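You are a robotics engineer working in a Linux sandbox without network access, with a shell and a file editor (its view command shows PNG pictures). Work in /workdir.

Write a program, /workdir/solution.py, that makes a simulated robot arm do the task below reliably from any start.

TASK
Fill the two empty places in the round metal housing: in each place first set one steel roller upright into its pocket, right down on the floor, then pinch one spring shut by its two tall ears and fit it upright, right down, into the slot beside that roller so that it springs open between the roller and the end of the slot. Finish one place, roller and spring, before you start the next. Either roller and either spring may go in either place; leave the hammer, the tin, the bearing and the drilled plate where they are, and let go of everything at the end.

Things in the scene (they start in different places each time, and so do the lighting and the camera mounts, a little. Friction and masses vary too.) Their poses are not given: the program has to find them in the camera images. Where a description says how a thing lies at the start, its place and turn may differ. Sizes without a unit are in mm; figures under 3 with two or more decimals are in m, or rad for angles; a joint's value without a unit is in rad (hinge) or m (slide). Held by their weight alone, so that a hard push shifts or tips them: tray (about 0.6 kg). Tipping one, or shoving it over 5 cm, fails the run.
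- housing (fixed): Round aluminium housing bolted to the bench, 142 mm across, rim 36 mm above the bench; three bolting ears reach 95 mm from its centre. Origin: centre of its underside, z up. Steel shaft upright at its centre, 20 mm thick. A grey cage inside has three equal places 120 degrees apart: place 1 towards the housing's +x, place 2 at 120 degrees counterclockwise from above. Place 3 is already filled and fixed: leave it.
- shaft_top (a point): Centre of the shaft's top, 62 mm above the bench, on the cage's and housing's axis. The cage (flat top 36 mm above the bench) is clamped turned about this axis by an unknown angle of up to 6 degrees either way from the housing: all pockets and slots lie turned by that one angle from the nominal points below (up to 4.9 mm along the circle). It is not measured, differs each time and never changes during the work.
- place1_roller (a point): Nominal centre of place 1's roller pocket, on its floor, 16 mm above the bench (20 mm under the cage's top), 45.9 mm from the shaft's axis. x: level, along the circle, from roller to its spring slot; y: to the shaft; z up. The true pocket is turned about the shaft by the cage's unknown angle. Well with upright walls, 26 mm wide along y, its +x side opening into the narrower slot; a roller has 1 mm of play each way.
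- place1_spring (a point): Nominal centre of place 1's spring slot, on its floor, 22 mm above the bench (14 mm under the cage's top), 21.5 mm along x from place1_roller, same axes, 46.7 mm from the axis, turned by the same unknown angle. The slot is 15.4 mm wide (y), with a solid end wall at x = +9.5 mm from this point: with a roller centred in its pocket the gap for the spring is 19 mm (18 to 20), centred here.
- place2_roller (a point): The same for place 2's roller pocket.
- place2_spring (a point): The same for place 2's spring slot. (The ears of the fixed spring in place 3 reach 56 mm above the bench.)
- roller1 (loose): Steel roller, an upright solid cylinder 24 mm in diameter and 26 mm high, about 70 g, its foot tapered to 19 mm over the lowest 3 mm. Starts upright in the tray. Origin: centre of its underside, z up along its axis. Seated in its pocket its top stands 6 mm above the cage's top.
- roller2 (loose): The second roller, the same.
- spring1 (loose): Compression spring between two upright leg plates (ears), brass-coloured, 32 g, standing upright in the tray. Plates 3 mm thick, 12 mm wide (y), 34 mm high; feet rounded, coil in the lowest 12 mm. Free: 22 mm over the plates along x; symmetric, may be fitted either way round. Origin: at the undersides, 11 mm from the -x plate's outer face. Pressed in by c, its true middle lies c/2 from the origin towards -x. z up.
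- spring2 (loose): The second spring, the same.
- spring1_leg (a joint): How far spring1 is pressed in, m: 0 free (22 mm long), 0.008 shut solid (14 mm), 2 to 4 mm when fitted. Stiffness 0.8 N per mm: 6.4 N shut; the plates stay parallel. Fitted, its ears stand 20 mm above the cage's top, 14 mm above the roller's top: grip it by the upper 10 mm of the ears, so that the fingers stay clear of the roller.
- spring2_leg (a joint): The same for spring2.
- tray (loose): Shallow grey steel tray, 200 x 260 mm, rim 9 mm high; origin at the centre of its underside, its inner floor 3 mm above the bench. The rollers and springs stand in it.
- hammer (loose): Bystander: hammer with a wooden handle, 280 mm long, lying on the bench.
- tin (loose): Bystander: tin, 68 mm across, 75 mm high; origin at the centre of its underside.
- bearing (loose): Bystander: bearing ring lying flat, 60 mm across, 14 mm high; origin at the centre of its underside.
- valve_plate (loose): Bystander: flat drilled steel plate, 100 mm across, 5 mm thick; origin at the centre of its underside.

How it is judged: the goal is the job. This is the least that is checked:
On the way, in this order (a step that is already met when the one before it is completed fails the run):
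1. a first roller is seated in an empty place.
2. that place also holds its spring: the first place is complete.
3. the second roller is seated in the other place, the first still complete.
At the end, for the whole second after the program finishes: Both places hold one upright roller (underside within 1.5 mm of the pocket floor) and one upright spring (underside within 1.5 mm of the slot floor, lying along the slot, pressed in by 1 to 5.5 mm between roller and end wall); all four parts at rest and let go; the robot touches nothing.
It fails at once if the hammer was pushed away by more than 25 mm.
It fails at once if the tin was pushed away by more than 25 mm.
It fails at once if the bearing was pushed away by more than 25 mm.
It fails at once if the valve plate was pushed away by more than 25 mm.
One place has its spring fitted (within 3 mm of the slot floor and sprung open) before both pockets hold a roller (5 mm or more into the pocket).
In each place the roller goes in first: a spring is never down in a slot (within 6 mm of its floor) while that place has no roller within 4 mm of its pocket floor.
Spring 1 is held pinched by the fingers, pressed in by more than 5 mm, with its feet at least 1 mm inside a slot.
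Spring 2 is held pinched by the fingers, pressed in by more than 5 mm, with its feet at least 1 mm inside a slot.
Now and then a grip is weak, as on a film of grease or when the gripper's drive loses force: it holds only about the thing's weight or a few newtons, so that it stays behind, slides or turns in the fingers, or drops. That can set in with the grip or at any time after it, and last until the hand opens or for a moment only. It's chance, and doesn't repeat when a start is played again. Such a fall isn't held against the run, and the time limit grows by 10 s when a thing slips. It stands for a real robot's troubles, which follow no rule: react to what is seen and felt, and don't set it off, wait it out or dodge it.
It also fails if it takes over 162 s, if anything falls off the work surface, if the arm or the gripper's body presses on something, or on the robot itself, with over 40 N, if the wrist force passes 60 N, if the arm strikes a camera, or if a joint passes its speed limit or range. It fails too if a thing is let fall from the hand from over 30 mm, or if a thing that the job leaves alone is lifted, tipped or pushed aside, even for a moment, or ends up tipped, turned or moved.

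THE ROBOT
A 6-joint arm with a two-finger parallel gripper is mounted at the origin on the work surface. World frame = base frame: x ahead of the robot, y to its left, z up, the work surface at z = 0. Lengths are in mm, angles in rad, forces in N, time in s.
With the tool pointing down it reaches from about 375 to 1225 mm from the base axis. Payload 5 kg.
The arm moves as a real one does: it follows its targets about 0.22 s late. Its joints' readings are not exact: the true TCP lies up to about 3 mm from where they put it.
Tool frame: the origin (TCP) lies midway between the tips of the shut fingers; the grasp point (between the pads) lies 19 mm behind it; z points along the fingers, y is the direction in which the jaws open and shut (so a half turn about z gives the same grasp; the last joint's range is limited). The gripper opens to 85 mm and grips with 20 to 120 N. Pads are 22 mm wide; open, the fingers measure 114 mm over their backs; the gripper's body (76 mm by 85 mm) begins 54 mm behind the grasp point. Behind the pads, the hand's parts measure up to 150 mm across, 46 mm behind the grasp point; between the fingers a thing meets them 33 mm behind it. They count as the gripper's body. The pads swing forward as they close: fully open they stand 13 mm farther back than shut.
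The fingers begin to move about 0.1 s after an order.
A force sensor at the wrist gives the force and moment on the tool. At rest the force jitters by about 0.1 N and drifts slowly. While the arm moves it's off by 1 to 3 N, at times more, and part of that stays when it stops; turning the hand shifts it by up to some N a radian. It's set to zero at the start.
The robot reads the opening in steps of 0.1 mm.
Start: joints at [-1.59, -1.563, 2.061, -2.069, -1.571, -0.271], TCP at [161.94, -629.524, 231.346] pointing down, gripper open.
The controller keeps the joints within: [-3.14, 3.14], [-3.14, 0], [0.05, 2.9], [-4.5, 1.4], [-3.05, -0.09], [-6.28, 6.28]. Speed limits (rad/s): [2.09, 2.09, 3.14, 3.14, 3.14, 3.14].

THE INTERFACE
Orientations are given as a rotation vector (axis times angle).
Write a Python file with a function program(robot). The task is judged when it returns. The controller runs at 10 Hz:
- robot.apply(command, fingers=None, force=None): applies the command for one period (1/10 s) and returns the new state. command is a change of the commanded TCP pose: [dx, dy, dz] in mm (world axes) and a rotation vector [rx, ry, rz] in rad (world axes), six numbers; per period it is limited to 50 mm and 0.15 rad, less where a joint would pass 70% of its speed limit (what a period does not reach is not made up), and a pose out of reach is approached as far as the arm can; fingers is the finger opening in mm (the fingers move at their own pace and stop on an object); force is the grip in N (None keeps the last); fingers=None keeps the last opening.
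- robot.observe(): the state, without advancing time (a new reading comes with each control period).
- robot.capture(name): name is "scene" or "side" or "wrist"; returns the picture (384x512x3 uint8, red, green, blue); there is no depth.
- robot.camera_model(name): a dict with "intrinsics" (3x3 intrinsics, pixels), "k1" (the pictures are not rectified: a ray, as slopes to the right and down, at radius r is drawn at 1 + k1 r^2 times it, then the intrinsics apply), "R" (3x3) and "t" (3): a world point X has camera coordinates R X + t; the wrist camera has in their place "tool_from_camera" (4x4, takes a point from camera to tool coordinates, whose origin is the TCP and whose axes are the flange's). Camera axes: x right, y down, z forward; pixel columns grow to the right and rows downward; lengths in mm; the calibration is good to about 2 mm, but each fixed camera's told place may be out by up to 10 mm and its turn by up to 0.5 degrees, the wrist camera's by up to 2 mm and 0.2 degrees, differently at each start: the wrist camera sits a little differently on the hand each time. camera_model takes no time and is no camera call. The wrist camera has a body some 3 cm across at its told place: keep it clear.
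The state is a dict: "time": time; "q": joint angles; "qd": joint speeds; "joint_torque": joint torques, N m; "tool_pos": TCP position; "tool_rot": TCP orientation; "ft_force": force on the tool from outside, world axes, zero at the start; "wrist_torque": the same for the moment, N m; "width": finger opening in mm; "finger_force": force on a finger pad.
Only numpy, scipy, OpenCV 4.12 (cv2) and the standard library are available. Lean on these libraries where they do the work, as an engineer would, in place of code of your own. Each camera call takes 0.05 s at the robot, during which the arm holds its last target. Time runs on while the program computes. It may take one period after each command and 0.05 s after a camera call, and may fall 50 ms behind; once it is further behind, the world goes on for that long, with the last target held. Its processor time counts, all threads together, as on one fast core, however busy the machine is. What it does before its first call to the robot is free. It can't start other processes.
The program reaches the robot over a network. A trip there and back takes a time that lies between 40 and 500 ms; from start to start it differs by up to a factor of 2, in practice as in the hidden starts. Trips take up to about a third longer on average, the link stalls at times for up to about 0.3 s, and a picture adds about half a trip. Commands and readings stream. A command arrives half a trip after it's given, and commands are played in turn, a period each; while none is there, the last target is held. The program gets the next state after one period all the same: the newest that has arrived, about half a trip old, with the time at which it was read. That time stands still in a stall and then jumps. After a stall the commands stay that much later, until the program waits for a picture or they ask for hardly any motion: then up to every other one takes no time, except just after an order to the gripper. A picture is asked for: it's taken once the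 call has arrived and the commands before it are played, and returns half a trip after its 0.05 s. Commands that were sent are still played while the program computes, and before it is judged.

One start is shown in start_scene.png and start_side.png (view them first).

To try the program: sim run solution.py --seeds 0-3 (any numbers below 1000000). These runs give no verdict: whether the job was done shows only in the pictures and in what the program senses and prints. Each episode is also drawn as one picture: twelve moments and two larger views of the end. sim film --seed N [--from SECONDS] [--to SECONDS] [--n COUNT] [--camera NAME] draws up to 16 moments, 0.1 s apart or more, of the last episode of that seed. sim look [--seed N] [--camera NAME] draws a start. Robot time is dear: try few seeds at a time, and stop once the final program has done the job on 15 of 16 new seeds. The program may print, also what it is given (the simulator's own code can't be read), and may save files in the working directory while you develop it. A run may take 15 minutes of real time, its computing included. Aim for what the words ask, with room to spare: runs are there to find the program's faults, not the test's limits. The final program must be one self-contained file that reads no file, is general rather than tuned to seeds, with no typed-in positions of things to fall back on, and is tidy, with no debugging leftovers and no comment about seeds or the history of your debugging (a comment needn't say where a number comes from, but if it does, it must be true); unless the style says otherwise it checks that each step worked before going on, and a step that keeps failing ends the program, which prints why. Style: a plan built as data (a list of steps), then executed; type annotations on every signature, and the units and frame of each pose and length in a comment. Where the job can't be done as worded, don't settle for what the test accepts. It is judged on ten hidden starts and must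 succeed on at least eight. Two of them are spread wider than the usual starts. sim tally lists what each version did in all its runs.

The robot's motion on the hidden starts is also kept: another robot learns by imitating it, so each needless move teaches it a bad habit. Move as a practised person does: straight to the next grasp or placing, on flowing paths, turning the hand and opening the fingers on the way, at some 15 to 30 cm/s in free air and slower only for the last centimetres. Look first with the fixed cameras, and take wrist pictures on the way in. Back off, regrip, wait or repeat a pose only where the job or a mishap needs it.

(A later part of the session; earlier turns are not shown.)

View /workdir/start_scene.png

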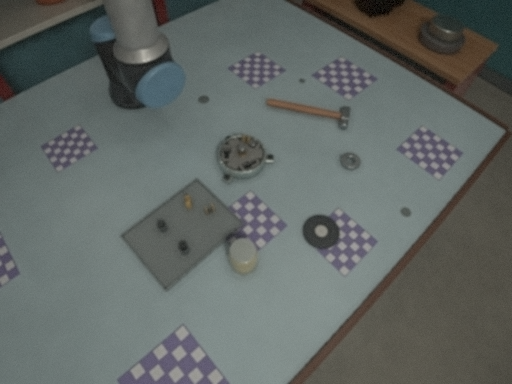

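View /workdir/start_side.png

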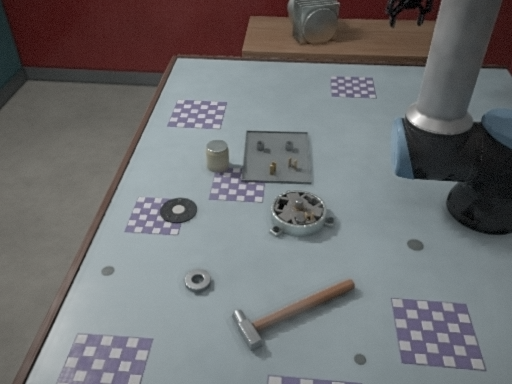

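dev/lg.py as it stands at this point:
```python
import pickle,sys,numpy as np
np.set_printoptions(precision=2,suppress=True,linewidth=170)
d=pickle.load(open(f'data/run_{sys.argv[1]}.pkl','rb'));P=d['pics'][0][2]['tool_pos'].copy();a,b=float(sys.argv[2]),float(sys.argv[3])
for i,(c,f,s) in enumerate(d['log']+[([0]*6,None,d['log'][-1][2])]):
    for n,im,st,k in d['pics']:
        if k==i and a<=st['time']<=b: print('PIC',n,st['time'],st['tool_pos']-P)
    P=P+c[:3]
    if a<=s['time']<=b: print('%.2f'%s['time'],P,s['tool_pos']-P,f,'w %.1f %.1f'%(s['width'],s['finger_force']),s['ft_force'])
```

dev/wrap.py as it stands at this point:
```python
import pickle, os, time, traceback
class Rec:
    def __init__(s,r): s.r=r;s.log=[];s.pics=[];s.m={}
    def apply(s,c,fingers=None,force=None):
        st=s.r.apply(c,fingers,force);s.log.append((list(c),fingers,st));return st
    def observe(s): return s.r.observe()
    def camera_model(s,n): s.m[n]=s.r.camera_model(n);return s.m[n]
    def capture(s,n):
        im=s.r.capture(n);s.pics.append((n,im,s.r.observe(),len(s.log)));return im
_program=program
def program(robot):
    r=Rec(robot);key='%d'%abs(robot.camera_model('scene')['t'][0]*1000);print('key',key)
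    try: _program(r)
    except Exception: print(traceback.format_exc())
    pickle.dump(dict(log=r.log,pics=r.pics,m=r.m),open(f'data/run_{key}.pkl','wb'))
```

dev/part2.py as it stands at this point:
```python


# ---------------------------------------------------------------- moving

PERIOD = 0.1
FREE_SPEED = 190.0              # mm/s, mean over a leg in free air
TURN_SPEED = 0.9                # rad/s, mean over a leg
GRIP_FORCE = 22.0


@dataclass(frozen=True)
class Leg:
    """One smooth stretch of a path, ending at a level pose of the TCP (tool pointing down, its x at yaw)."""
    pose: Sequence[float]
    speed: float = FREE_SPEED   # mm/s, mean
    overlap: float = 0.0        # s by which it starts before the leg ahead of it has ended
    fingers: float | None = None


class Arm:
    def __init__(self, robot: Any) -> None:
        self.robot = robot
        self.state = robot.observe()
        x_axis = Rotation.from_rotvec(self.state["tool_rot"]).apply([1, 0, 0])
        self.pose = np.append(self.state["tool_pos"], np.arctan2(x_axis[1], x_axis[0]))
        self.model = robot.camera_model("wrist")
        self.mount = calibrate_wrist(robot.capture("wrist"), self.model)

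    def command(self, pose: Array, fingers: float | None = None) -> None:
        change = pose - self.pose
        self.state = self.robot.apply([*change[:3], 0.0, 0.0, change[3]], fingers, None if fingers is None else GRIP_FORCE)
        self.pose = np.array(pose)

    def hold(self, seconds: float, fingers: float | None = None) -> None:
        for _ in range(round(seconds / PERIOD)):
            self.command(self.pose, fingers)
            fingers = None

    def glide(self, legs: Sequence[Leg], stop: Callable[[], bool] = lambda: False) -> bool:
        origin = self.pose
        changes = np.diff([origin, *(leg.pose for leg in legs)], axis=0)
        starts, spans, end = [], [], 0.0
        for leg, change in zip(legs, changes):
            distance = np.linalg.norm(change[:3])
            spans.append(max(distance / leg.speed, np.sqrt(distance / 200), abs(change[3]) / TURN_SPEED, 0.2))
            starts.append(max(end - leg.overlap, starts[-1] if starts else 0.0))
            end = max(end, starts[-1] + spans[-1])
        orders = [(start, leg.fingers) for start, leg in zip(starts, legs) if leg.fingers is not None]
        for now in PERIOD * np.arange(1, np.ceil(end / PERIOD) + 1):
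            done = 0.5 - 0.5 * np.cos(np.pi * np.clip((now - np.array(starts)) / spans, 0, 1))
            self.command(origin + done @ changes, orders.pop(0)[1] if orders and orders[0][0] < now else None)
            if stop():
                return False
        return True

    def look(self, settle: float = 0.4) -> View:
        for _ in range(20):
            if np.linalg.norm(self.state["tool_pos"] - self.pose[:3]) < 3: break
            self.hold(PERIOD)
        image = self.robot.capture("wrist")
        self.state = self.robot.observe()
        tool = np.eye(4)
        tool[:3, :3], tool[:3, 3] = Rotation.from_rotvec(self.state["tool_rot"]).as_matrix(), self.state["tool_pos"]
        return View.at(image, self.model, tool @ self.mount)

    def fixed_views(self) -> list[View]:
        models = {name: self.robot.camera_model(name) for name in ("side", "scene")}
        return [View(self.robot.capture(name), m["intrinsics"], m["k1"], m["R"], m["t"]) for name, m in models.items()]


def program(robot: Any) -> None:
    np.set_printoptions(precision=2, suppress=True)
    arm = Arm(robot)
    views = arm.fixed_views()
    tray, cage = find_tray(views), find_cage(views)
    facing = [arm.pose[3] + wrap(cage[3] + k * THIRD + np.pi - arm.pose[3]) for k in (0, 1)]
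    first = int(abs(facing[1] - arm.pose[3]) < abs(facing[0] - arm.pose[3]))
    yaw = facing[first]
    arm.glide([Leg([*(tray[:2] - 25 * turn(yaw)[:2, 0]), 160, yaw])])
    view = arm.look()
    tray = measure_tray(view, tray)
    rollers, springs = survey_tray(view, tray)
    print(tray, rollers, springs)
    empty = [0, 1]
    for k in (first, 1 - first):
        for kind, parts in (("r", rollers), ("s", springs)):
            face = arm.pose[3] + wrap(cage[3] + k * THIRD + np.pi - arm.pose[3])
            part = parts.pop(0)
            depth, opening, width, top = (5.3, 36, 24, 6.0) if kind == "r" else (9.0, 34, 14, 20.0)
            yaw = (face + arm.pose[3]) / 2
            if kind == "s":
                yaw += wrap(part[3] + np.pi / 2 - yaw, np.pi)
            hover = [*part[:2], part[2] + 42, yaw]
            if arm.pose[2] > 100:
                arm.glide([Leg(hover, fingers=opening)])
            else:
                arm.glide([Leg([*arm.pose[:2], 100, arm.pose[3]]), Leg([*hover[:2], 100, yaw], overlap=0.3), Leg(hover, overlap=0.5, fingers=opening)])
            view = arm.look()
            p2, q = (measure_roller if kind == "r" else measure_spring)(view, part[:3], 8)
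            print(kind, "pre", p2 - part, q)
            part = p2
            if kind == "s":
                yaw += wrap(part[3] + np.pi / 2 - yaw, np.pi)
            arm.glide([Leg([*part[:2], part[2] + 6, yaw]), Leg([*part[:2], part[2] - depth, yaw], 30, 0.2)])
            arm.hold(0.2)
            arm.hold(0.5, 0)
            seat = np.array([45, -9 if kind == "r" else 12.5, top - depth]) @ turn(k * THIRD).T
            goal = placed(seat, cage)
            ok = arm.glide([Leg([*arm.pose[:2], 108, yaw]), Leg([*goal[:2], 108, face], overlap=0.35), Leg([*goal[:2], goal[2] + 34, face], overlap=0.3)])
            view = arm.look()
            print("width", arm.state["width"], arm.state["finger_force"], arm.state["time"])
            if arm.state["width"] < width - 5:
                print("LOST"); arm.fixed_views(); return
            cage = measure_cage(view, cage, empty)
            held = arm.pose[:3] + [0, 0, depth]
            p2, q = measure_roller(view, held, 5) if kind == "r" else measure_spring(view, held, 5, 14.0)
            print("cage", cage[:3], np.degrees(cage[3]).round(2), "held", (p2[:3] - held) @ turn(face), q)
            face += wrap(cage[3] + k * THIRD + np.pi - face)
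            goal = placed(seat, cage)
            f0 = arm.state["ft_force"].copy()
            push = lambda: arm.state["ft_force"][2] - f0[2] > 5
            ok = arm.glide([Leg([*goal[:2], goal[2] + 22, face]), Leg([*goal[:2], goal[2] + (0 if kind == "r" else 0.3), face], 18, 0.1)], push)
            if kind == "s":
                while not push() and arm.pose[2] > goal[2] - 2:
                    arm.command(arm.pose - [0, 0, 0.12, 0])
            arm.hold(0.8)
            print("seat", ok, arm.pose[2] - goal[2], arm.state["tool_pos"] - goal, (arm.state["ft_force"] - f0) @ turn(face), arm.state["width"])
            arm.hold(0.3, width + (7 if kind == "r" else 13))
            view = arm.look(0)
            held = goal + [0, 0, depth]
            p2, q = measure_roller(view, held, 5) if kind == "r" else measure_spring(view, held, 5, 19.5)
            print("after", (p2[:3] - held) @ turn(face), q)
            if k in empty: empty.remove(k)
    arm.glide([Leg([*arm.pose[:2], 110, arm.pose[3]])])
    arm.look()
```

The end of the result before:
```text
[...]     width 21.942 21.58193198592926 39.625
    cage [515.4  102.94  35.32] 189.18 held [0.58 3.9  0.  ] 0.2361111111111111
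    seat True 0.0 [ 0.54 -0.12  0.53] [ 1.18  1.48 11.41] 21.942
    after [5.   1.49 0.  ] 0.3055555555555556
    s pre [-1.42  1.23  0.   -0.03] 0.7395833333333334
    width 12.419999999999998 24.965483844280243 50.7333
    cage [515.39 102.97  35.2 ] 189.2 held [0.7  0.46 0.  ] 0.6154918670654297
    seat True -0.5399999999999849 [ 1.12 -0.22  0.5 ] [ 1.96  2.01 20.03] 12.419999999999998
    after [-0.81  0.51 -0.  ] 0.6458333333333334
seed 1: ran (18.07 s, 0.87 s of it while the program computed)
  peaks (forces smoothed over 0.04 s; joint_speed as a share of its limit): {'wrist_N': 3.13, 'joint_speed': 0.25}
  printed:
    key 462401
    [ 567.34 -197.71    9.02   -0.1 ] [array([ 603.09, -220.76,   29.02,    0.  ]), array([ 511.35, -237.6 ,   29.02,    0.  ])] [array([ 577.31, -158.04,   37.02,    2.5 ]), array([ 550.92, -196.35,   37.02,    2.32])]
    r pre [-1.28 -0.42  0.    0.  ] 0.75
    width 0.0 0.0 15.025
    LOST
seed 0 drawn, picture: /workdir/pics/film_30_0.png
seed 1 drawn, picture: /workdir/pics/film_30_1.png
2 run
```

```bash
cd /workdir; python3 dev/lg.py 462401 9 15 | cut -c1-110; python3 dev/lg.py 438432 15 18;python3 dev/lg.py 438432 27.5 32; python3 -c "
import pickle,cv2,numpy as np
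d=pickle.load(open(f'data/run_438432.pkl','rb'));a=[cv2.resize(p[1][150:310,170:330],None,fx=3,fy=3,interpolation=cv2.INTER_CUBIC) for p in d['pics'][4:16]]
cv2.imwrite('m1.png',np.clip(np.hstack([np.vstack(a[i:i+3]) for i in (0,3,6,9)])[...,::-1]*1.4,0,255).astype(np.uint8))"
```

View /workdir/m1.png

View /workdir/pics/film_30_1.png

```text
9.10 [ 603.1  -220.77   71.04] [-0.72  0.36  0.93] None w 36.0 0.0 [ 0.41  0.3  -0.11]
PIC wrist 9.8917 [-0.03  0.02 -0.03]
10.01 [ 602.93 -220.82   66.33] [0.15 0.07 4.68] None w 36.0 0.0 [0.21 0.71 0.23]
10.09 [ 602.51 -220.95   54.66] [ 0.6   0.18 16.38] None w 36.0 0.0 [0.24 0.77 0.28]
10.17 [ 602.06 -221.1    41.06] [ 1.03  0.33 29.98] None w 36.0 0.0 [0.18 0.74 0.37]
10.30 [ 601.82 -221.18   30.28] [ 1.28  0.4  40.77] None w 36.0 0.0 [0.19 0.72 0.26]
10.38 [ 601.81 -221.18   25.63] [ 1.28  0.4  45.4 ] None w 36.0 0.0 [0.26 0.69 0.27]
10.48 [ 601.81 -221.18   23.74] [ 1.33  0.39 47.04] None w 36.0 0.0 [0.5  0.78 0.86]
10.59 [ 601.81 -221.18   23.74] [ 1.29  0.28 44.51] None w 36.0 0.0 [0.68 0.61 0.66]
10.70 [ 601.81 -221.18   23.74] [ 1.15  0.16 37.53] None w 36.0 0.0 [0.22 0.55 0.95]
10.81 [ 601.81 -221.18   23.74] [ 0.8   0.04 26.57] None w 36.0 0.0 [-0.06  1.09 -0.11]
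10.90 [ 601.81 -221.18   23.74] [ 0.4   0.02 16.76] 0 w 36.0 0.0 [0.24 0.88 0.11]
10.99 [ 601.81 -221.18   23.74] [0.07 0.09 9.06] None w 36.0 0.0 [ 0.6   0.42 -0.22]
11.10 [ 601.81 -221.18   23.74] [-0.05  0.04  3.63] None w 36.0 0.0 [ 0.07  0.67 -0.33]
11.21 [ 601.81 -221.18   23.74] [-0.06  0.01  1.25] None w 36.0 0.0 [0.26 0.39 0.12]
11.28 [ 601.81 -221.18   23.74] [-0.06  0.07  0.54] None w 36.0 0.0 [0.31 0.35 0.04]
11.38 [ 601.81 -221.18   28.58] [-0.04  0.01 -4.63] None w 36.0 0.0 [0.59 0.51 0.11]
11.48 [ 601.81 -221.18   41.99] [ -0.01   0.01 -18.18] None w 31.3 0.0 [0.48 0.37 0.08]
11.61 [ 601.81 -221.18   60.88] [  0.11  -0.05 -37.01] None w 22.1 21.4 [-0.17  0.97  3.03]
11.71 [ 601.64 -218.22   80.92] [  0.27  -3.03 -57.04] None w 22.1 21.4 [-0.09  0.97  3.15]
11.81 [ 601.14 -209.55   97.51] [  0.76 -11.71 -73.66] None w 22.5 13.2 [ 0.56  0.45 -0.46]
11.91 [ 600.33 -195.5   106.83] [  1.53 -25.7  -83.05] None w 23.5 3.3 [0.58 0.33 0.29]
12.01 [ 599.23 -176.61  108.02] [  2.49 -44.51 -83.35] None w 23.5 2.7 [ 0.78  0.1  -0.7 ]
12.10 [ 597.9  -153.61  108.02] [  3.71 -67.46 -79.31] None w 21.4 0.7 [ 0.82  1.04 -0.85]
12.18 [ 596.39 -127.37  108.02] [  5.27 -93.75 -71.35] None w 8.0 0.0 [ 0.07  0.77 -0.64]
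12.30 [594.74 -98.9  108.02] [   7.13 -121.85  -54.04] None w 0.0 0.0 [ 0.96  0.25 -0.1 ]
12.41 [593.03 -69.3  108.02] [   8.94 -148.51  -34.93] None w 0.0 0.0 [ 0.05 -0.2   0.87]
12.51 [591.31 -39.69 108.02] [  10.39 -170.96  -19.04] None w 0.0 0.0 [-0.2   0.21  1.94]
12.60 [589.67 -11.22 108.02] [  11.5  -188.57   -8.89] None w 0.0 0.0 [0.24 0.24 1.26]
12.69 [588.15  15.03 108.02] [  12.16 -199.88   -3.63] None w 0.0 0.0 [-0.06 -0.11  0.94]
12.72 [586.82  38.05 108.02] [  13.12 -216.52   -2.58] None w 0.0 0.0 [-0.1  -0.94  1.18]
12.91 [585.72  56.96 108.02] [  11.88 -193.01   -0.37] None w 0.0 0.0 [ 1.13 -0.02  0.31]
12.99 [584.91  71.03 103.41] [  11.54 -184.65    4.49] None w 0.0 0.0 [ 0.89 -0.69  0.37]
13.11 [584.41  79.73  91.7 ] [  10.32 -160.19   16.4 ] None w 0.0 0.0 [0.46 1.39 0.64]
13.22 [584.24  82.71  78.8 ] [   8.62 -131.79   29.24] None w 0.0 0.0 [1.46 0.28 0.73]
13.30 [584.24  82.71  71.26] [   7.21 -108.24   36.77] None w 0.0 0.0 [0.89 1.57 0.22]
13.41 [584.24  82.71  70.72] [  5.44 -79.43  37.31] None w 0.0 0.0 [ 0.1   0.59 -0.55]
13.49 [584.24  82.71  70.72] [  4.17 -59.45  37.29] None w 0.0 0.0 [-0.74  0.42  0.13]
13.58 [584.24  82.71  70.72] [  2.95 -40.32  36.83] None w 0.0 0.0 [-0.45  0.93  0.34]
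13.68 [584.24  82.71  70.72] [  2.02 -24.79  34.11] None w 0.0 0.0 [0.44 0.88 0.76]
13.74 [584.24  82.71  70.72] [  1.46 -16.01  29.63] None w 0.0 0.0 [0.81 1.02 1.07]
13.87 [584.24  82.71  70.72] [ 0.63 -5.73 17.46] None w 0.0 0.0 [ 0.65  1.16 -0.39]
13.98 [584.24  82.71  70.72] [ 0.11 -1.84  7.3 ] None w 0.0 0.0 [ 0.33  1.04 -0.15]
14.05 [584.24  82.71  70.72] [-0.05 -0.94  3.89] None w 0.0 0.0 [0.41 0.44 0.05]
14.15 [584.24  82.71  70.72] [-0.1  -0.33  1.4 ] None w 0.0 0.0 [ 0.61  0.66 -0.02]
14.15 [584.24  82.71  70.72] [-0.1  -0.33  1.4 ] None w 0.0 0.0 [ 0.61  0.66 -0.02]
15.00 [470.68 104.95  52.37] [-6.78  5.92 17.47] None w 21.9 21.6 [-1.38 -0.44 -0.87]
15.08 [470.68 104.95  49.74] [-5.61  4.94 18.1 ] None w 21.9 21.6 [-1.65  0.1  -0.31]
15.18 [470.68 104.95  46.93] [-3.34  2.97 16.95] None w 21.9 21.6 [-0.93 -0.1  -0.83]
15.26 [470.68 104.95  44.14] [-1.93  1.68 16.9 ] None w 21.9 21.6 [-1.04 -0.67 -1.28]
15.40 [470.68 104.95  41.55] [-0.59  0.45 15.93] None w 21.9 21.6 [-1.1  -0.62 -0.9 ]
15.48 [470.68 104.95  39.33] [-0.26  0.18 16.59] None w 21.9 21.6 [-1.45 -0.48 -0.6 ]
15.57 [470.68 104.95  37.61] [-0.17  0.09 16.46] None w 21.9 21.6 [-0.98 -0.94 -0.65]
15.70 [470.68 104.95  36.53] [-0.08  0.03 14.66] None w 21.9 21.6 [-0.79 -0.21 -0.55]
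15.78 [470.68 104.95  36.14] [-0.05  0.03 12.9 ] None w 21.9 21.6 [-0.84 -0.19 -1.01]
15.83 [470.68 104.95  36.14] [-0.05  0.01 11.55] None w 21.9 21.6 [-1.14 -0.39 -0.73]
15.99 [470.68 104.95  36.14] [-0.04  0.03  7.36] None w 21.9 21.6 [-1.3  -0.34 -0.73]
16.08 [470.68 104.95  36.14] [-0.06  0.02  5.14] None w 21.9 21.6 [-0.71 -0.42 -0.93]
16.20 [470.68 104.95  36.14] [-0.05 -0.01  2.82] None w 21.9 21.6 [-0.94 -0.72 -1.08]
16.30 [470.68 104.95  36.14] [-0.06  0.01  1.38] None w 21.9 21.6 [-1.07 -0.68 -0.92]
16.39 [470.68 104.95  36.14] [-0.02  0.    0.64] None w 21.9 22.2 [-2.7  -0.47  6.33]
16.48 [470.68 104.95  36.14] [ 0.39 -0.05  0.55] None w 21.9 22.6 [-2.72 -0.2  10.02]
16.56 [470.68 104.95  36.14] [ 0.53 -0.08  0.53] None w 21.9 22.7 [-3.04 -0.17 11.37]
16.64 [470.68 104.95  36.14] [ 0.61 -0.07  0.52] None w 21.9 22.8 [-3.19  0.01 12.09]
16.79 [470.68 104.95  36.14] [ 0.64 -0.1   0.51] 31 w 21.9 22.8 [-3.44 -0.08 12.35]
16.88 [470.68 104.95  36.14] [ 0.64 -0.1   0.49] None w 21.9 22.9 [-3.35 -0.03 12.6 ]
16.96 [470.68 104.95  36.14] [ 0.63 -0.08  0.48] None w 21.9 22.9 [-3.44 -0.01 12.64]
PIC wrist 17.7417 [-0. -0. -0.]
17.87 [470.68 104.95  40.94] [-0.02  0.03 -4.84] None w 31.0 0.0 [-1.1  -0.95 -0.18]
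17.97 [470.68 104.95  53.92] [ -0.01  -0.   -17.8 ] None w 31.0 0.0 [-1.14 -0.92 -0.24]
27.50 [474.07  83.79  65.89] [ 0.06 -0.05 14.52] None w 12.4 24.9 [-1.23 -0.73 -0.42]
27.58 [474.07  83.79  63.9 ] [ 0.04 -0.04 16.5 ] None w 12.4 24.9 [-1.23 -0.81 -0.32]
27.68 [474.07  83.79  61.45] [ 0.11 -0.06 18.7 ] None w 12.4 24.9 [-1.31 -0.64 -0.15]
27.78 [474.07  83.79  58.73] [ 0.17 -0.05 18.98] None w 12.4 24.9 [-1.31 -0.24  0.48]
27.88 [474.07  83.79  55.91] [ 0.11 -0.03 17.77] None w 12.4 24.9 [-1.25 -0.68 -0.32]
27.98 [474.07  83.79  53.19] [-0.03 -0.01 16.64] None w 12.4 24.9 [-1.22 -0.69 -0.51]
28.10 [474.07  83.79  50.74] [-0.04 -0.   16.33] None w 12.4 24.9 [-0.75 -0.47 -0.06]
28.20 [474.07  83.79  48.73] [-0.02  0.01 16.22] None w 12.4 24.9 [-1.25 -0.42 -0.59]
28.30 [474.07  83.79  47.31] [ 0.    0.02 15.35] None w 12.4 24.9 [-1.11 -0.12 -0.1 ]
28.41 [474.07  83.79  46.56] [-0.02  0.01 13.32] None w 12.4 24.9 [-1.08 -0.65 -0.07]
28.42 [474.07  83.79  46.45] [-0.01  0.01 13.23] None w 12.4 24.9 [-1.38 -0.44  0.02]
28.42 [474.07  83.79  46.33] [-0.01  0.01 13.35] None w 12.4 24.9 [-1.38 -0.44  0.02]
28.67 [474.07  83.79  46.21] [-0.02  0.    7.01] None w 12.4 24.9 [-0.73 -0.24 -0.26]
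28.80 [474.07  83.79  46.09] [-0.03  0.01  4.13] None w 12.4 24.9 [-1.04 -0.38 -0.22]
28.86 [474.07  83.79  45.97] [-0.06  0.01  3.17] None w 12.4 24.9 [-1.3  -0.35 -0.44]
28.95 [474.07  83.79  45.85] [-0.05  0.03  2.23] None w 12.4 24.9 [-1.02 -0.44 -0.18]
29.11 [474.07  83.79  45.73] [0.16 0.01 1.51] None w 12.4 25.6 [-2.21  0.05  8.27]
29.17 [474.07  83.79  45.73] [ 0.45 -0.05  1.44] None w 12.4 25.8 [-2.62 -0.31 11.84]
29.30 [474.07  83.79  45.73] [ 0.81 -0.17  1.32] None w 12.4 26.2 [-3.65  0.22 16.69]
29.39 [474.07  83.79  45.73] [ 0.96 -0.16  1.26] None w 12.4 26.4 [-3.91  0.17 18.52]
29.48 [474.07  83.79  45.73] [ 1.04 -0.18  1.21] None w 12.4 26.5 [-3.84  0.03 20.51]
29.60 [474.07  83.79  45.73] [ 1.2 -0.2  1.2] None w 12.4 26.7 [-4.48  0.39 22.53]
29.67 [474.07  83.79  45.73] [ 1.29 -0.22  1.17] None w 12.4 26.8 [-4.65  0.5  23.81]
29.76 [474.07  83.79  45.73] [ 1.33 -0.23  1.14] None w 12.4 26.9 [-4.88  0.79 25.21]
29.86 [474.07  83.79  45.73] [ 1.39 -0.22  1.14] None w 12.4 27.0 [-5.02  0.87 25.81]
29.99 [474.07  83.79  45.73] [ 1.39 -0.23  1.11] 27 w 12.4 27.0 [-5.16  0.92 25.91]
30.10 [474.07  83.79  45.73] [ 1.38 -0.23  1.11] None w 12.4 27.0 [-5.17  0.82 26.1 ]
30.15 [474.07  83.79  45.73] [ 1.37 -0.22  1.1 ] None w 12.4 27.0 [-5.22  0.76 26.07]
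PIC wrist 31.025 [-0.01 -0.   -0.02]
31.12 [474.07  83.79  50.52] [ 0.01  0.   -4.78] None w 27.0 0.0 [-0.98 -0.42  0.1 ]
31.23 [474.07  83.79  63.19] [  0.02   0.   -17.46] None w 27.0 0.0 [-0.96 -0.35  0.27]
31.29 [473.72  82.14  79.28] [  0.38   1.64 -33.55] None w 27.0 0.0 [-0.99 -0.35  0.16]
31.43 [472.28  75.37  93.12] [  1.78   8.43 -47.4 ] None w 27.0 0.0 [-0.96 -0.42  0.17]
31.48 [469.79  63.58  99.81] [  4.28  20.23 -54.08] None w 27.0 0.0 [-0.93 -0.35  0.2 ]
31.57 [466.31  47.18 100.03] [  7.69  36.63 -54.03] None w 27.0 0.0 [-1.06 -0.41 -0.1 ]
31.71 [461.97  26.68 100.03] [ 11.95  57.12 -49.28] None w 27.0 0.0 [-1.5  -0.21 -0.93]
31.80 [456.9    2.78 100.03] [ 17.11  80.82 -41.89] None w 27.0 0.0 [-0.71 -0.36 -0.85]
31.82 [451.28 -23.75 100.03] [ 22.71 107.27 -40.19] None w 27.0 0.0 [-0.44  0.02 -0.72]
```

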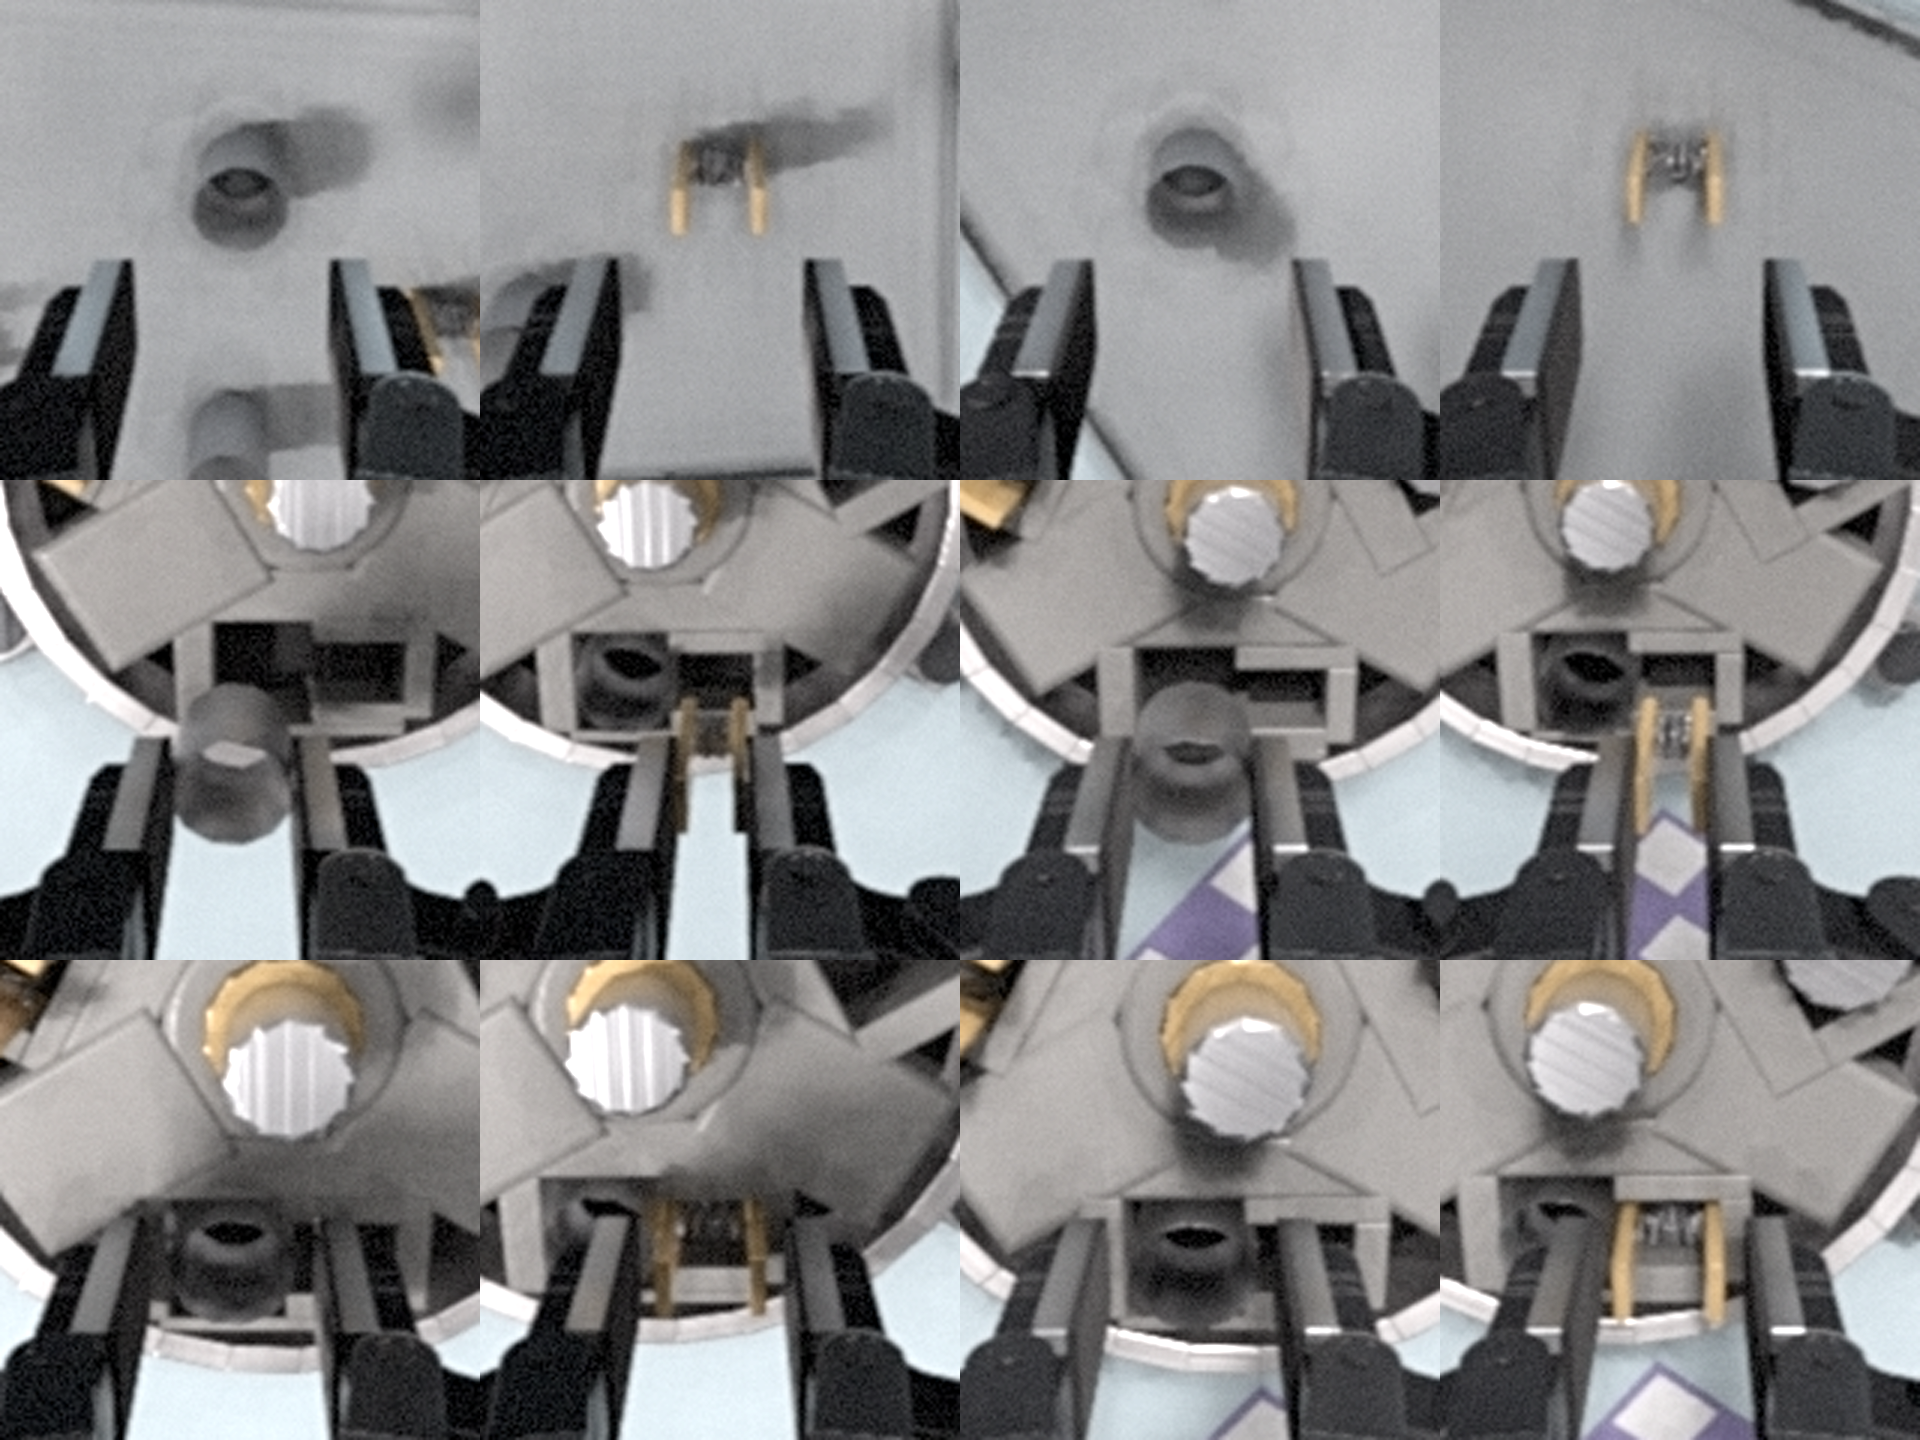

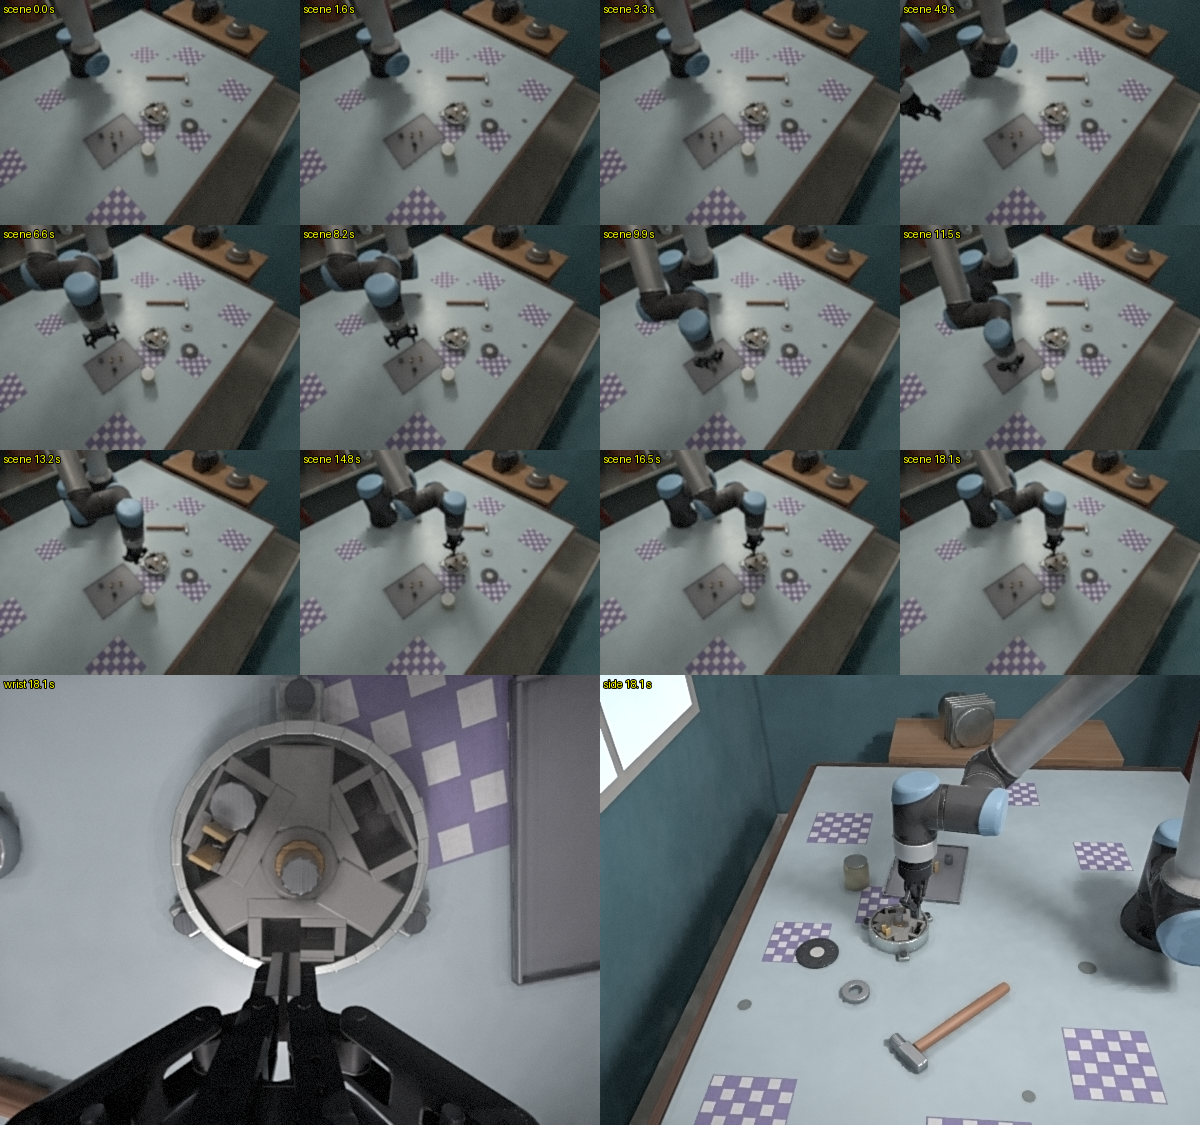

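```bash
cd /workdir; python3 - <<'E'
s=open('dev/part2.py').read()
s=s[:s.index('def program')]
s=s.replace("GRIP_FORCE = 22.0","GRIP_FORCE = 20.0")
s+='''
def program(robot: Any) -> None:
    np.set_printoptions(precision=2, suppress=True)
    arm = Arm(robot)
    views = arm.fixed_views()
    tray, cage = find_tray(views), find_cage(views)
    facing = [arm.pose[3] + wrap(cage[3] + k * THIRD + np.pi - arm.pose[3]) for k in (0, 1)]
    first = int(abs(facing[1] - arm.pose[3]) < abs(facing[0] - arm.pose[3]))
    yaw = arm.pose[3] + np.clip(facing[first] - arm.pose[3], -1.5, 1.5)
    arm.glide([Leg([*(tray[:2] - 25 * turn(yaw)[:2, 0]), 160, yaw])])
    view = arm.look()
    tray = measure_tray(view, tray)
    rollers, springs = survey_tray(view, tray)
    print(tray, len(rollers), len(springs))
    empty = [0, 1]
    for k in (first, 1 - first):
        for kind, parts in (("r", rollers), ("s", springs)):
            face = arm.pose[3] + wrap(cage[3] + k * THIRD + np.pi - arm.pose[3])
            part = parts.pop(0)
            depth, opening, width, top = (5.3, 34, 22, 6.0) if kind == "r" else (9.0, 32, 12.5, 20.0)
            yaw = (face + arm.pose[3]) / 2
            if kind == "s":
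                yaw += wrap(part[3] + np.pi / 2 - yaw, np.pi)
            hover = [*part[:2], part[2] + 42, yaw]
            if arm.pose[2] > 100:
                arm.glide([Leg(hover, fingers=opening)])
            else:
                arm.glide([Leg([*arm.pose[:2], 95, arm.pose[3]]), Leg([*hover[:2], 95, yaw], overlap=0.3), Leg(hover, overlap=0.5, fingers=opening)])
            view = arm.look()
            p2, q = (measure_roller if kind == "r" else measure_spring)(view, part[:3], 8)
            print(kind, "pre", p2 - part, round(q, 2), end=" ")
            part = p2
            if kind == "s":
                yaw += wrap(part[3] + np.pi / 2 - yaw, np.pi)
            arm.glide([Leg([*part[:2], part[2] + 6, yaw]), Leg([*part[:2], part[2] - depth, yaw], 30, 0.2)])
            arm.hold(0.2)
            arm.hold(0.8, 0)
            t0 = arm.state["time"]
            seat = np.array([45, -9 if kind == "r" else 12.5, top - depth + 0.45]) @ turn(k * THIRD).T
            goal = placed(seat, cage)
            lost = lambda: arm.state["width"] < width - 4
            def report():
                at = arm.state["tool_pos"].copy()
                print("LOST", at, arm.state["time"] - t0, arm.state["time"])
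                arm.glide([Leg([*arm.pose[:2], 130, arm.pose[3]]), Leg([*(at[:2] - 50 * turn(arm.pose[3])[:2, 0]), 130, arm.pose[3]], overlap=0.3, fingers=85)])
                arm.look(); arm.fixed_views()
            if not arm.glide([Leg([*arm.pose[:2], 106, yaw]), Leg([*goal[:2], 106, face], overlap=0.35), Leg([*goal[:2], goal[2] + 32, face], overlap=0.3)], lost):
                return report()
            view = arm.look()
            if lost(): return report()
            cage = measure_cage(view, cage, empty)
            print("cage", cage[:3], np.degrees(cage[3]).round(2), end=" ")
            face += wrap(cage[3] + k * THIRD + np.pi - face)
            goal = placed(seat, cage)
            f0 = arm.state["ft_force"].copy()
            push = lambda: arm.state["ft_force"][2] - f0[2] > 3 or lost()
            ok = arm.glide([Leg([*goal[:2], goal[2] + 22, face]), Leg([*goal[:2], goal[2] + depth + 1, face], 25, 0.15), Leg([*goal[:2], goal[2] + 0.2, face], 5, 0.3)], push)
            while not push() and arm.pose[2] > goal[2] - (0.9 if kind == "r" else 2):
                arm.command(arm.pose - [0, 0, 0.1, 0])
            for _ in range(8):
                if not push(): arm.hold(0.1)
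            print("seat", ok, round(arm.pose[2] - goal[2], 2), arm.state["tool_pos"] - goal, (arm.state["ft_force"] - f0) @ turn(face), round(arm.state["width"], 1))
            if lost(): return report()
            arm.command(np.array([*arm.pose[:2], arm.state["tool_pos"][2], face]))
            arm.hold(0.3, width + (8 if kind == "r" else 14))
            if k in empty: empty.remove(k)
    arm.glide([Leg([*arm.pose[:2], 110, arm.pose[3]])])
    arm.look()
'''
open('dev/part2.py','w').write(s)
s=open('dev/wrap.py').read()
s=s.replace("    pickle.dump","    w=[(round(s['time'],1),round(s['width'],1),round(s['finger_force'],1)) for c,f,s in r.log if 0.3<s['finger_force']<15]\n    print('weak',w[:6],len(w))\n    pickle.dump")
open('dev/wrap.py','w').write(s)
E
cat dev/part1.py dev/part2.py dev/wrap.py > dev/run.py; sim run dev/run.py --seeds 2-9 | grep -v -e printed -e drawn
```

```text
seed 2: ran (62.44 s, 1.37 s of it while the program computed)
  peaks (forces smoothed over 0.04 s; joint_speed as a share of its limit): {'wrist_N': 12.55, 'joint_speed': 0.58}
    key 432297
    [ 492.91 -136.61    8.38    0.39] 2 2
    r pre [-0.39 -0.19  0.    0.  ] 0.79 cage [499.43 178.74  35.46] 208.08 seat True -0.9 [ 0.15 -0.   -0.29] [-0.88  0.68  4.79] 22.1
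    s pre [-0.78 -0.02  0.    0.02] 0.59 cage [499.47 178.68  35.34] 208.15 seat True -1.0 [ 0.16 -0.01 -0.09] [-0.87  0.86  4.95] 12.6
    r pre [-0.92 -0.39  0.    0.  ] 0.69 cage [498.62 178.5   35.66] 208.1 seat True -0.9 [ 0.08 -0.02 -0.4 ] [0.24 0.34 3.85] 22.1
    s pre [-1.72 -2.01  0.   -0.03] 0.87 cage [498.67 178.67  35.42] 208.01 seat True -1.1 [ 0.11 -0.03 -0.18] [0.81 0.45 3.42] 12.6
    weak [(24.9, 18.8, 3.1), (50.5, 20.0, 1.9), (59.0, 17.4, 3.5)] 3
seed 3: ran (44.48 s, 1.07 s of it while the program computed)
  peaks (forces smoothed over 0.04 s; joint_speed as a share of its limit): {'wrist_N': 13.35, 'joint_speed': 0.34}
    key 434967
    [ 512.77 -267.43    8.57   -0.3 ] 2 2
    r pre [-0.64 -0.2   0.    0.  ] 0.88 cage [557.65   7.91  35.34] 26.03 seat True -0.8 [ 0.04 -0.01  0.07] [-0.21 -0.18  3.58] 22.1
    s pre [-1.94 -0.79  0.    0.02] 0.8 cage [557.75   7.94  35.28] 25.95 seat True -0.6 [ 0.05 -0.04  0.25] [-0.44 -0.3   3.26] 12.6
    r pre [-0.8   0.27  0.    0.  ] 0.81 LOST [ 447.42 -311.75   40.49] 0.9500000000000028 38.7
    weak [(24.7, 16.3, 5.1), (38.1, 23.5, 3.5), (38.1, 23.5, 3.5), (38.2, 23.5, 3.5), (38.3, 23.5, 3.5), (38.5, 23.5, 3.2)] 7
seed 4: ran (60.27 s, 1.27 s of it while the program computed)
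  peaks (forces smoothed over 0.04 s; joint_speed as a share of its limit): {'wrist_N': 16.62, 'joint_speed': 0.59}
    key 429632
    [ 556.8  -161.12    8.95   -0.05] 2 2
    r pre [-1.26 -0.11  0.    0.  ] 0.79 cage [493.91 157.62  35.53] 205.71 seat True -0.6 [ 0.06 -0.02  0.3 ] [-0.55  0.36  3.41] 22.1
    s pre [ 0.15 -1.03  0.   -0.03] 0.88 cage [493.8  157.47  35.32] 205.72 seat True -0.3 [ 0.08 -0.01  0.7 ] [-0.43  0.68  3.79] 12.6
    r pre [-1.23  0.03  0.    0.  ] 0.93 cage [492.88 156.98  35.34] 205.63 seat True -0.5 [ 0.13 -0.01  0.42] [1.08 0.43 4.33] 21.9
    s pre [-1.24 -2.26  0.   -0.02] 0.79 cage [492.91 157.07  35.22] 205.61 seat True -0.3 [ 0.1  -0.03  0.61] [0.62 0.56 4.75] 12.6
    weak [] 0
seed 5: ran (63.61 s, 1.25 s of it while the program computed)
  peaks (forces smoothed over 0.04 s; joint_speed as a share of its limit): {'wrist_N': 10.47, 'joint_speed': 0.51}
    key 454840
    [ 589.44 -200.43    9.     -0.14] 2 2
    r pre [-0.22 -0.02  0.    0.  ] 1.0 cage [638.8  162.37  35.01] 277.88 seat True -0.6 [0.07 0.01 0.23] [ 0.03 -0.62  3.11] 22.1
    s pre [-1.07  0.72  0.   -0.01] 0.82 cage [638.84 162.44  35.2 ] 277.85 seat True -0.3 [0.15 0.03 0.66] [ 0.36 -0.64  4.36] 12.6
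    r pre [0.13 0.62 0.   0.  ] 0.79 cage [638.38 163.17  35.56] 277.85 seat True -0.9 [ 0.1  -0.02 -0.1 ] [0.31 0.4  3.04] 22.1
    s pre [1.19 1.5  0.   0.01] 0.89 cage [638.48 163.07  35.46] 277.86 seat True -0.4 [0.06 0.02 0.42] [0.1  0.19 3.07] 12.6
    weak [(12.5, 23.2, 5.0), (25.9, 16.3, 5.1)] 2
seed 6: ran (58.72 s, 1.19 s of it while the program computed)
  peaks (forces smoothed over 0.04 s; joint_speed as a share of its limit): {'wrist_N': 11.32, 'joint_speed': 0.49}
    key 458177
    [ 604.08 -148.99    8.45   -0.01] 2 2
    r pre [-0.23  0.18  0.    0.  ] 0.81 cage [494.84 150.84  35.44] 313.2 seat True -0.9 [ 0.16  0.01 -0.08] [ 0.06 -0.74  3.51] 22.2
    s pre [ 0.68  0.77  0.   -0.  ] 0.76 cage [494.77 150.9   35.37] 313.21 seat True -0.8 [0.14 0.02 0.04] [-0.01 -0.71  3.53] 12.6
    r pre [-0.53 -0.03  0.    0.  ] 0.64 cage [494.14 151.49  35.52] 313.15 seat True -0.9 [ 0.12 -0.01 -0.26] [0.17 0.09 3.95] 22.1
    s pre [-1.39  0.13  0.   -0.04] 0.71 cage [494.07 151.58  35.33] 313.07 seat True -0.7 [ 0.11 -0.03  0.03] [0.33 0.45 3.26] 12.6
    weak [(11.3, 23.2, 4.9), (23.4, 18.8, 3.0)] 2
seed 7: ran (58.81 s, 1.2 s of it while the program computed)
  peaks (forces smoothed over 0.04 s; joint_speed as a share of its limit): {'wrist_N': 11.21, 'joint_speed': 0.49}
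    key 459934
    [ 508.12 -219.77    8.6    -0.36] 2 2
    r pre [-0.7  0.1  0.   0. ] 0.9 cage [536.26  87.52  35.23] 265.36 seat True -0.7 [ 0.1  -0.    0.19] [ 0.54 -0.54  3.41] 22.1
    s pre [0.21 0.3  0.   0.01] 0.83 cage [536.32  87.63  35.16] 265.37 seat True -0.5 [ 0.17 -0.    0.35] [ 0.59 -0.44  3.63] 12.6
    r pre [-0.56  0.01  0.    0.  ] 0.97 cage [536.04  88.31  35.59] 265.28 seat True -0.9 [ 0.04  0.   -0.85] [-0.39  0.9   1.7 ] 22.6
    s pre [-0.49  1.62  0.   -0.01] 0.68 cage [536.06  88.25  35.47] 265.24 seat True -0.8 [ 0.11  0.   -0.01] [0.03 0.42 3.02] 12.6
    weak [(36.0, 22.5, 13.5), (36.1, 22.5, 12.9), (36.2, 22.6, 12.9), (36.4, 22.6, 12.8), (36.5, 22.6, 12.8), (36.5, 22.6, 12.8)] 68
seed 8: ran (61.37 s, 1.13 s of it while the program computed)
  peaks (forces smoothed over 0.04 s; joint_speed as a share of its limit): {'wrist_N': 14.15, 'joint_speed': 0.51}
    key 404028
    [ 477.88 -241.56    8.87    0.02] 2 2
    r pre [-0.07  0.2   0.    0.  ] 0.74 cage [582.76  77.91  35.13] 102.59 seat True -0.6 [0.14 0.01 0.38] [-0.15 -0.7   5.32] 22.1
    s pre [-0.87 -0.54  0.    0.  ] 0.69 cage [582.76  78.    35.1 ] 102.62 seat True -0.3 [0.04 0.02 0.6 ] [-0.23 -0.54  3.81] 12.6
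    r pre [-0.06  0.95  0.    0.  ] 0.89 cage [582.48  78.88  35.36] 102.63 seat True -0.6 [0.07 0.01 0.23] [-0.44  0.54  3.5 ] 22.1
    s pre [-0.81  1.64  0.   -0.01] 0.77 cage [582.52  78.8   35.46] 102.64 seat True -0.6 [ 0.08 -0.01  0.29] [-0.62  0.61  3.28] 12.6
    weak [] 0
seed 9: ran (64.66 s, 1.22 s of it while the program computed)
  peaks (forces smoothed over 0.04 s; joint_speed as a share of its limit): {'wrist_N': 22.93, 'joint_speed': 0.41}
    key 467162
    [ 429.06 -324.71    9.74   -0.01] 2 2
    r pre [-0.85 -0.59  0.    0.  ] 0.9 cage [629.45 135.58  35.18] 105.33 seat True -0.3 [-0.01 -0.05  1.27] [-0.05 -0.83  4.99] 21.8
    s pre [-2.57 -0.93  0.   -0.02] 0.82 cage [629.37 135.69  35.21] 105.3 seat True -0.2 [ 0.23 -0.05  1.25] [-0.22 -1.49  7.26] 12.6
    r pre [-0.08  0.79  0.    0.  ] 0.86 cage [628.9  136.16  35.49] 105.33 seat True -0.3 [ 0.05 -0.04  0.89] [-0.58  0.97  6.08] 21.9
    s pre [-0.8   1.91  0.   -0.04] 0.78 cage [628.91 136.15  35.48] 105.3 seat True -0.2 [ 0.19 -0.06  1.06] [-0.78  1.28  6.63] 12.6
    weak [(26.1, 15.0, 6.0), (47.9, 22.5, 11.6), (61.2, 14.9, 4.8)] 3
8 run
```

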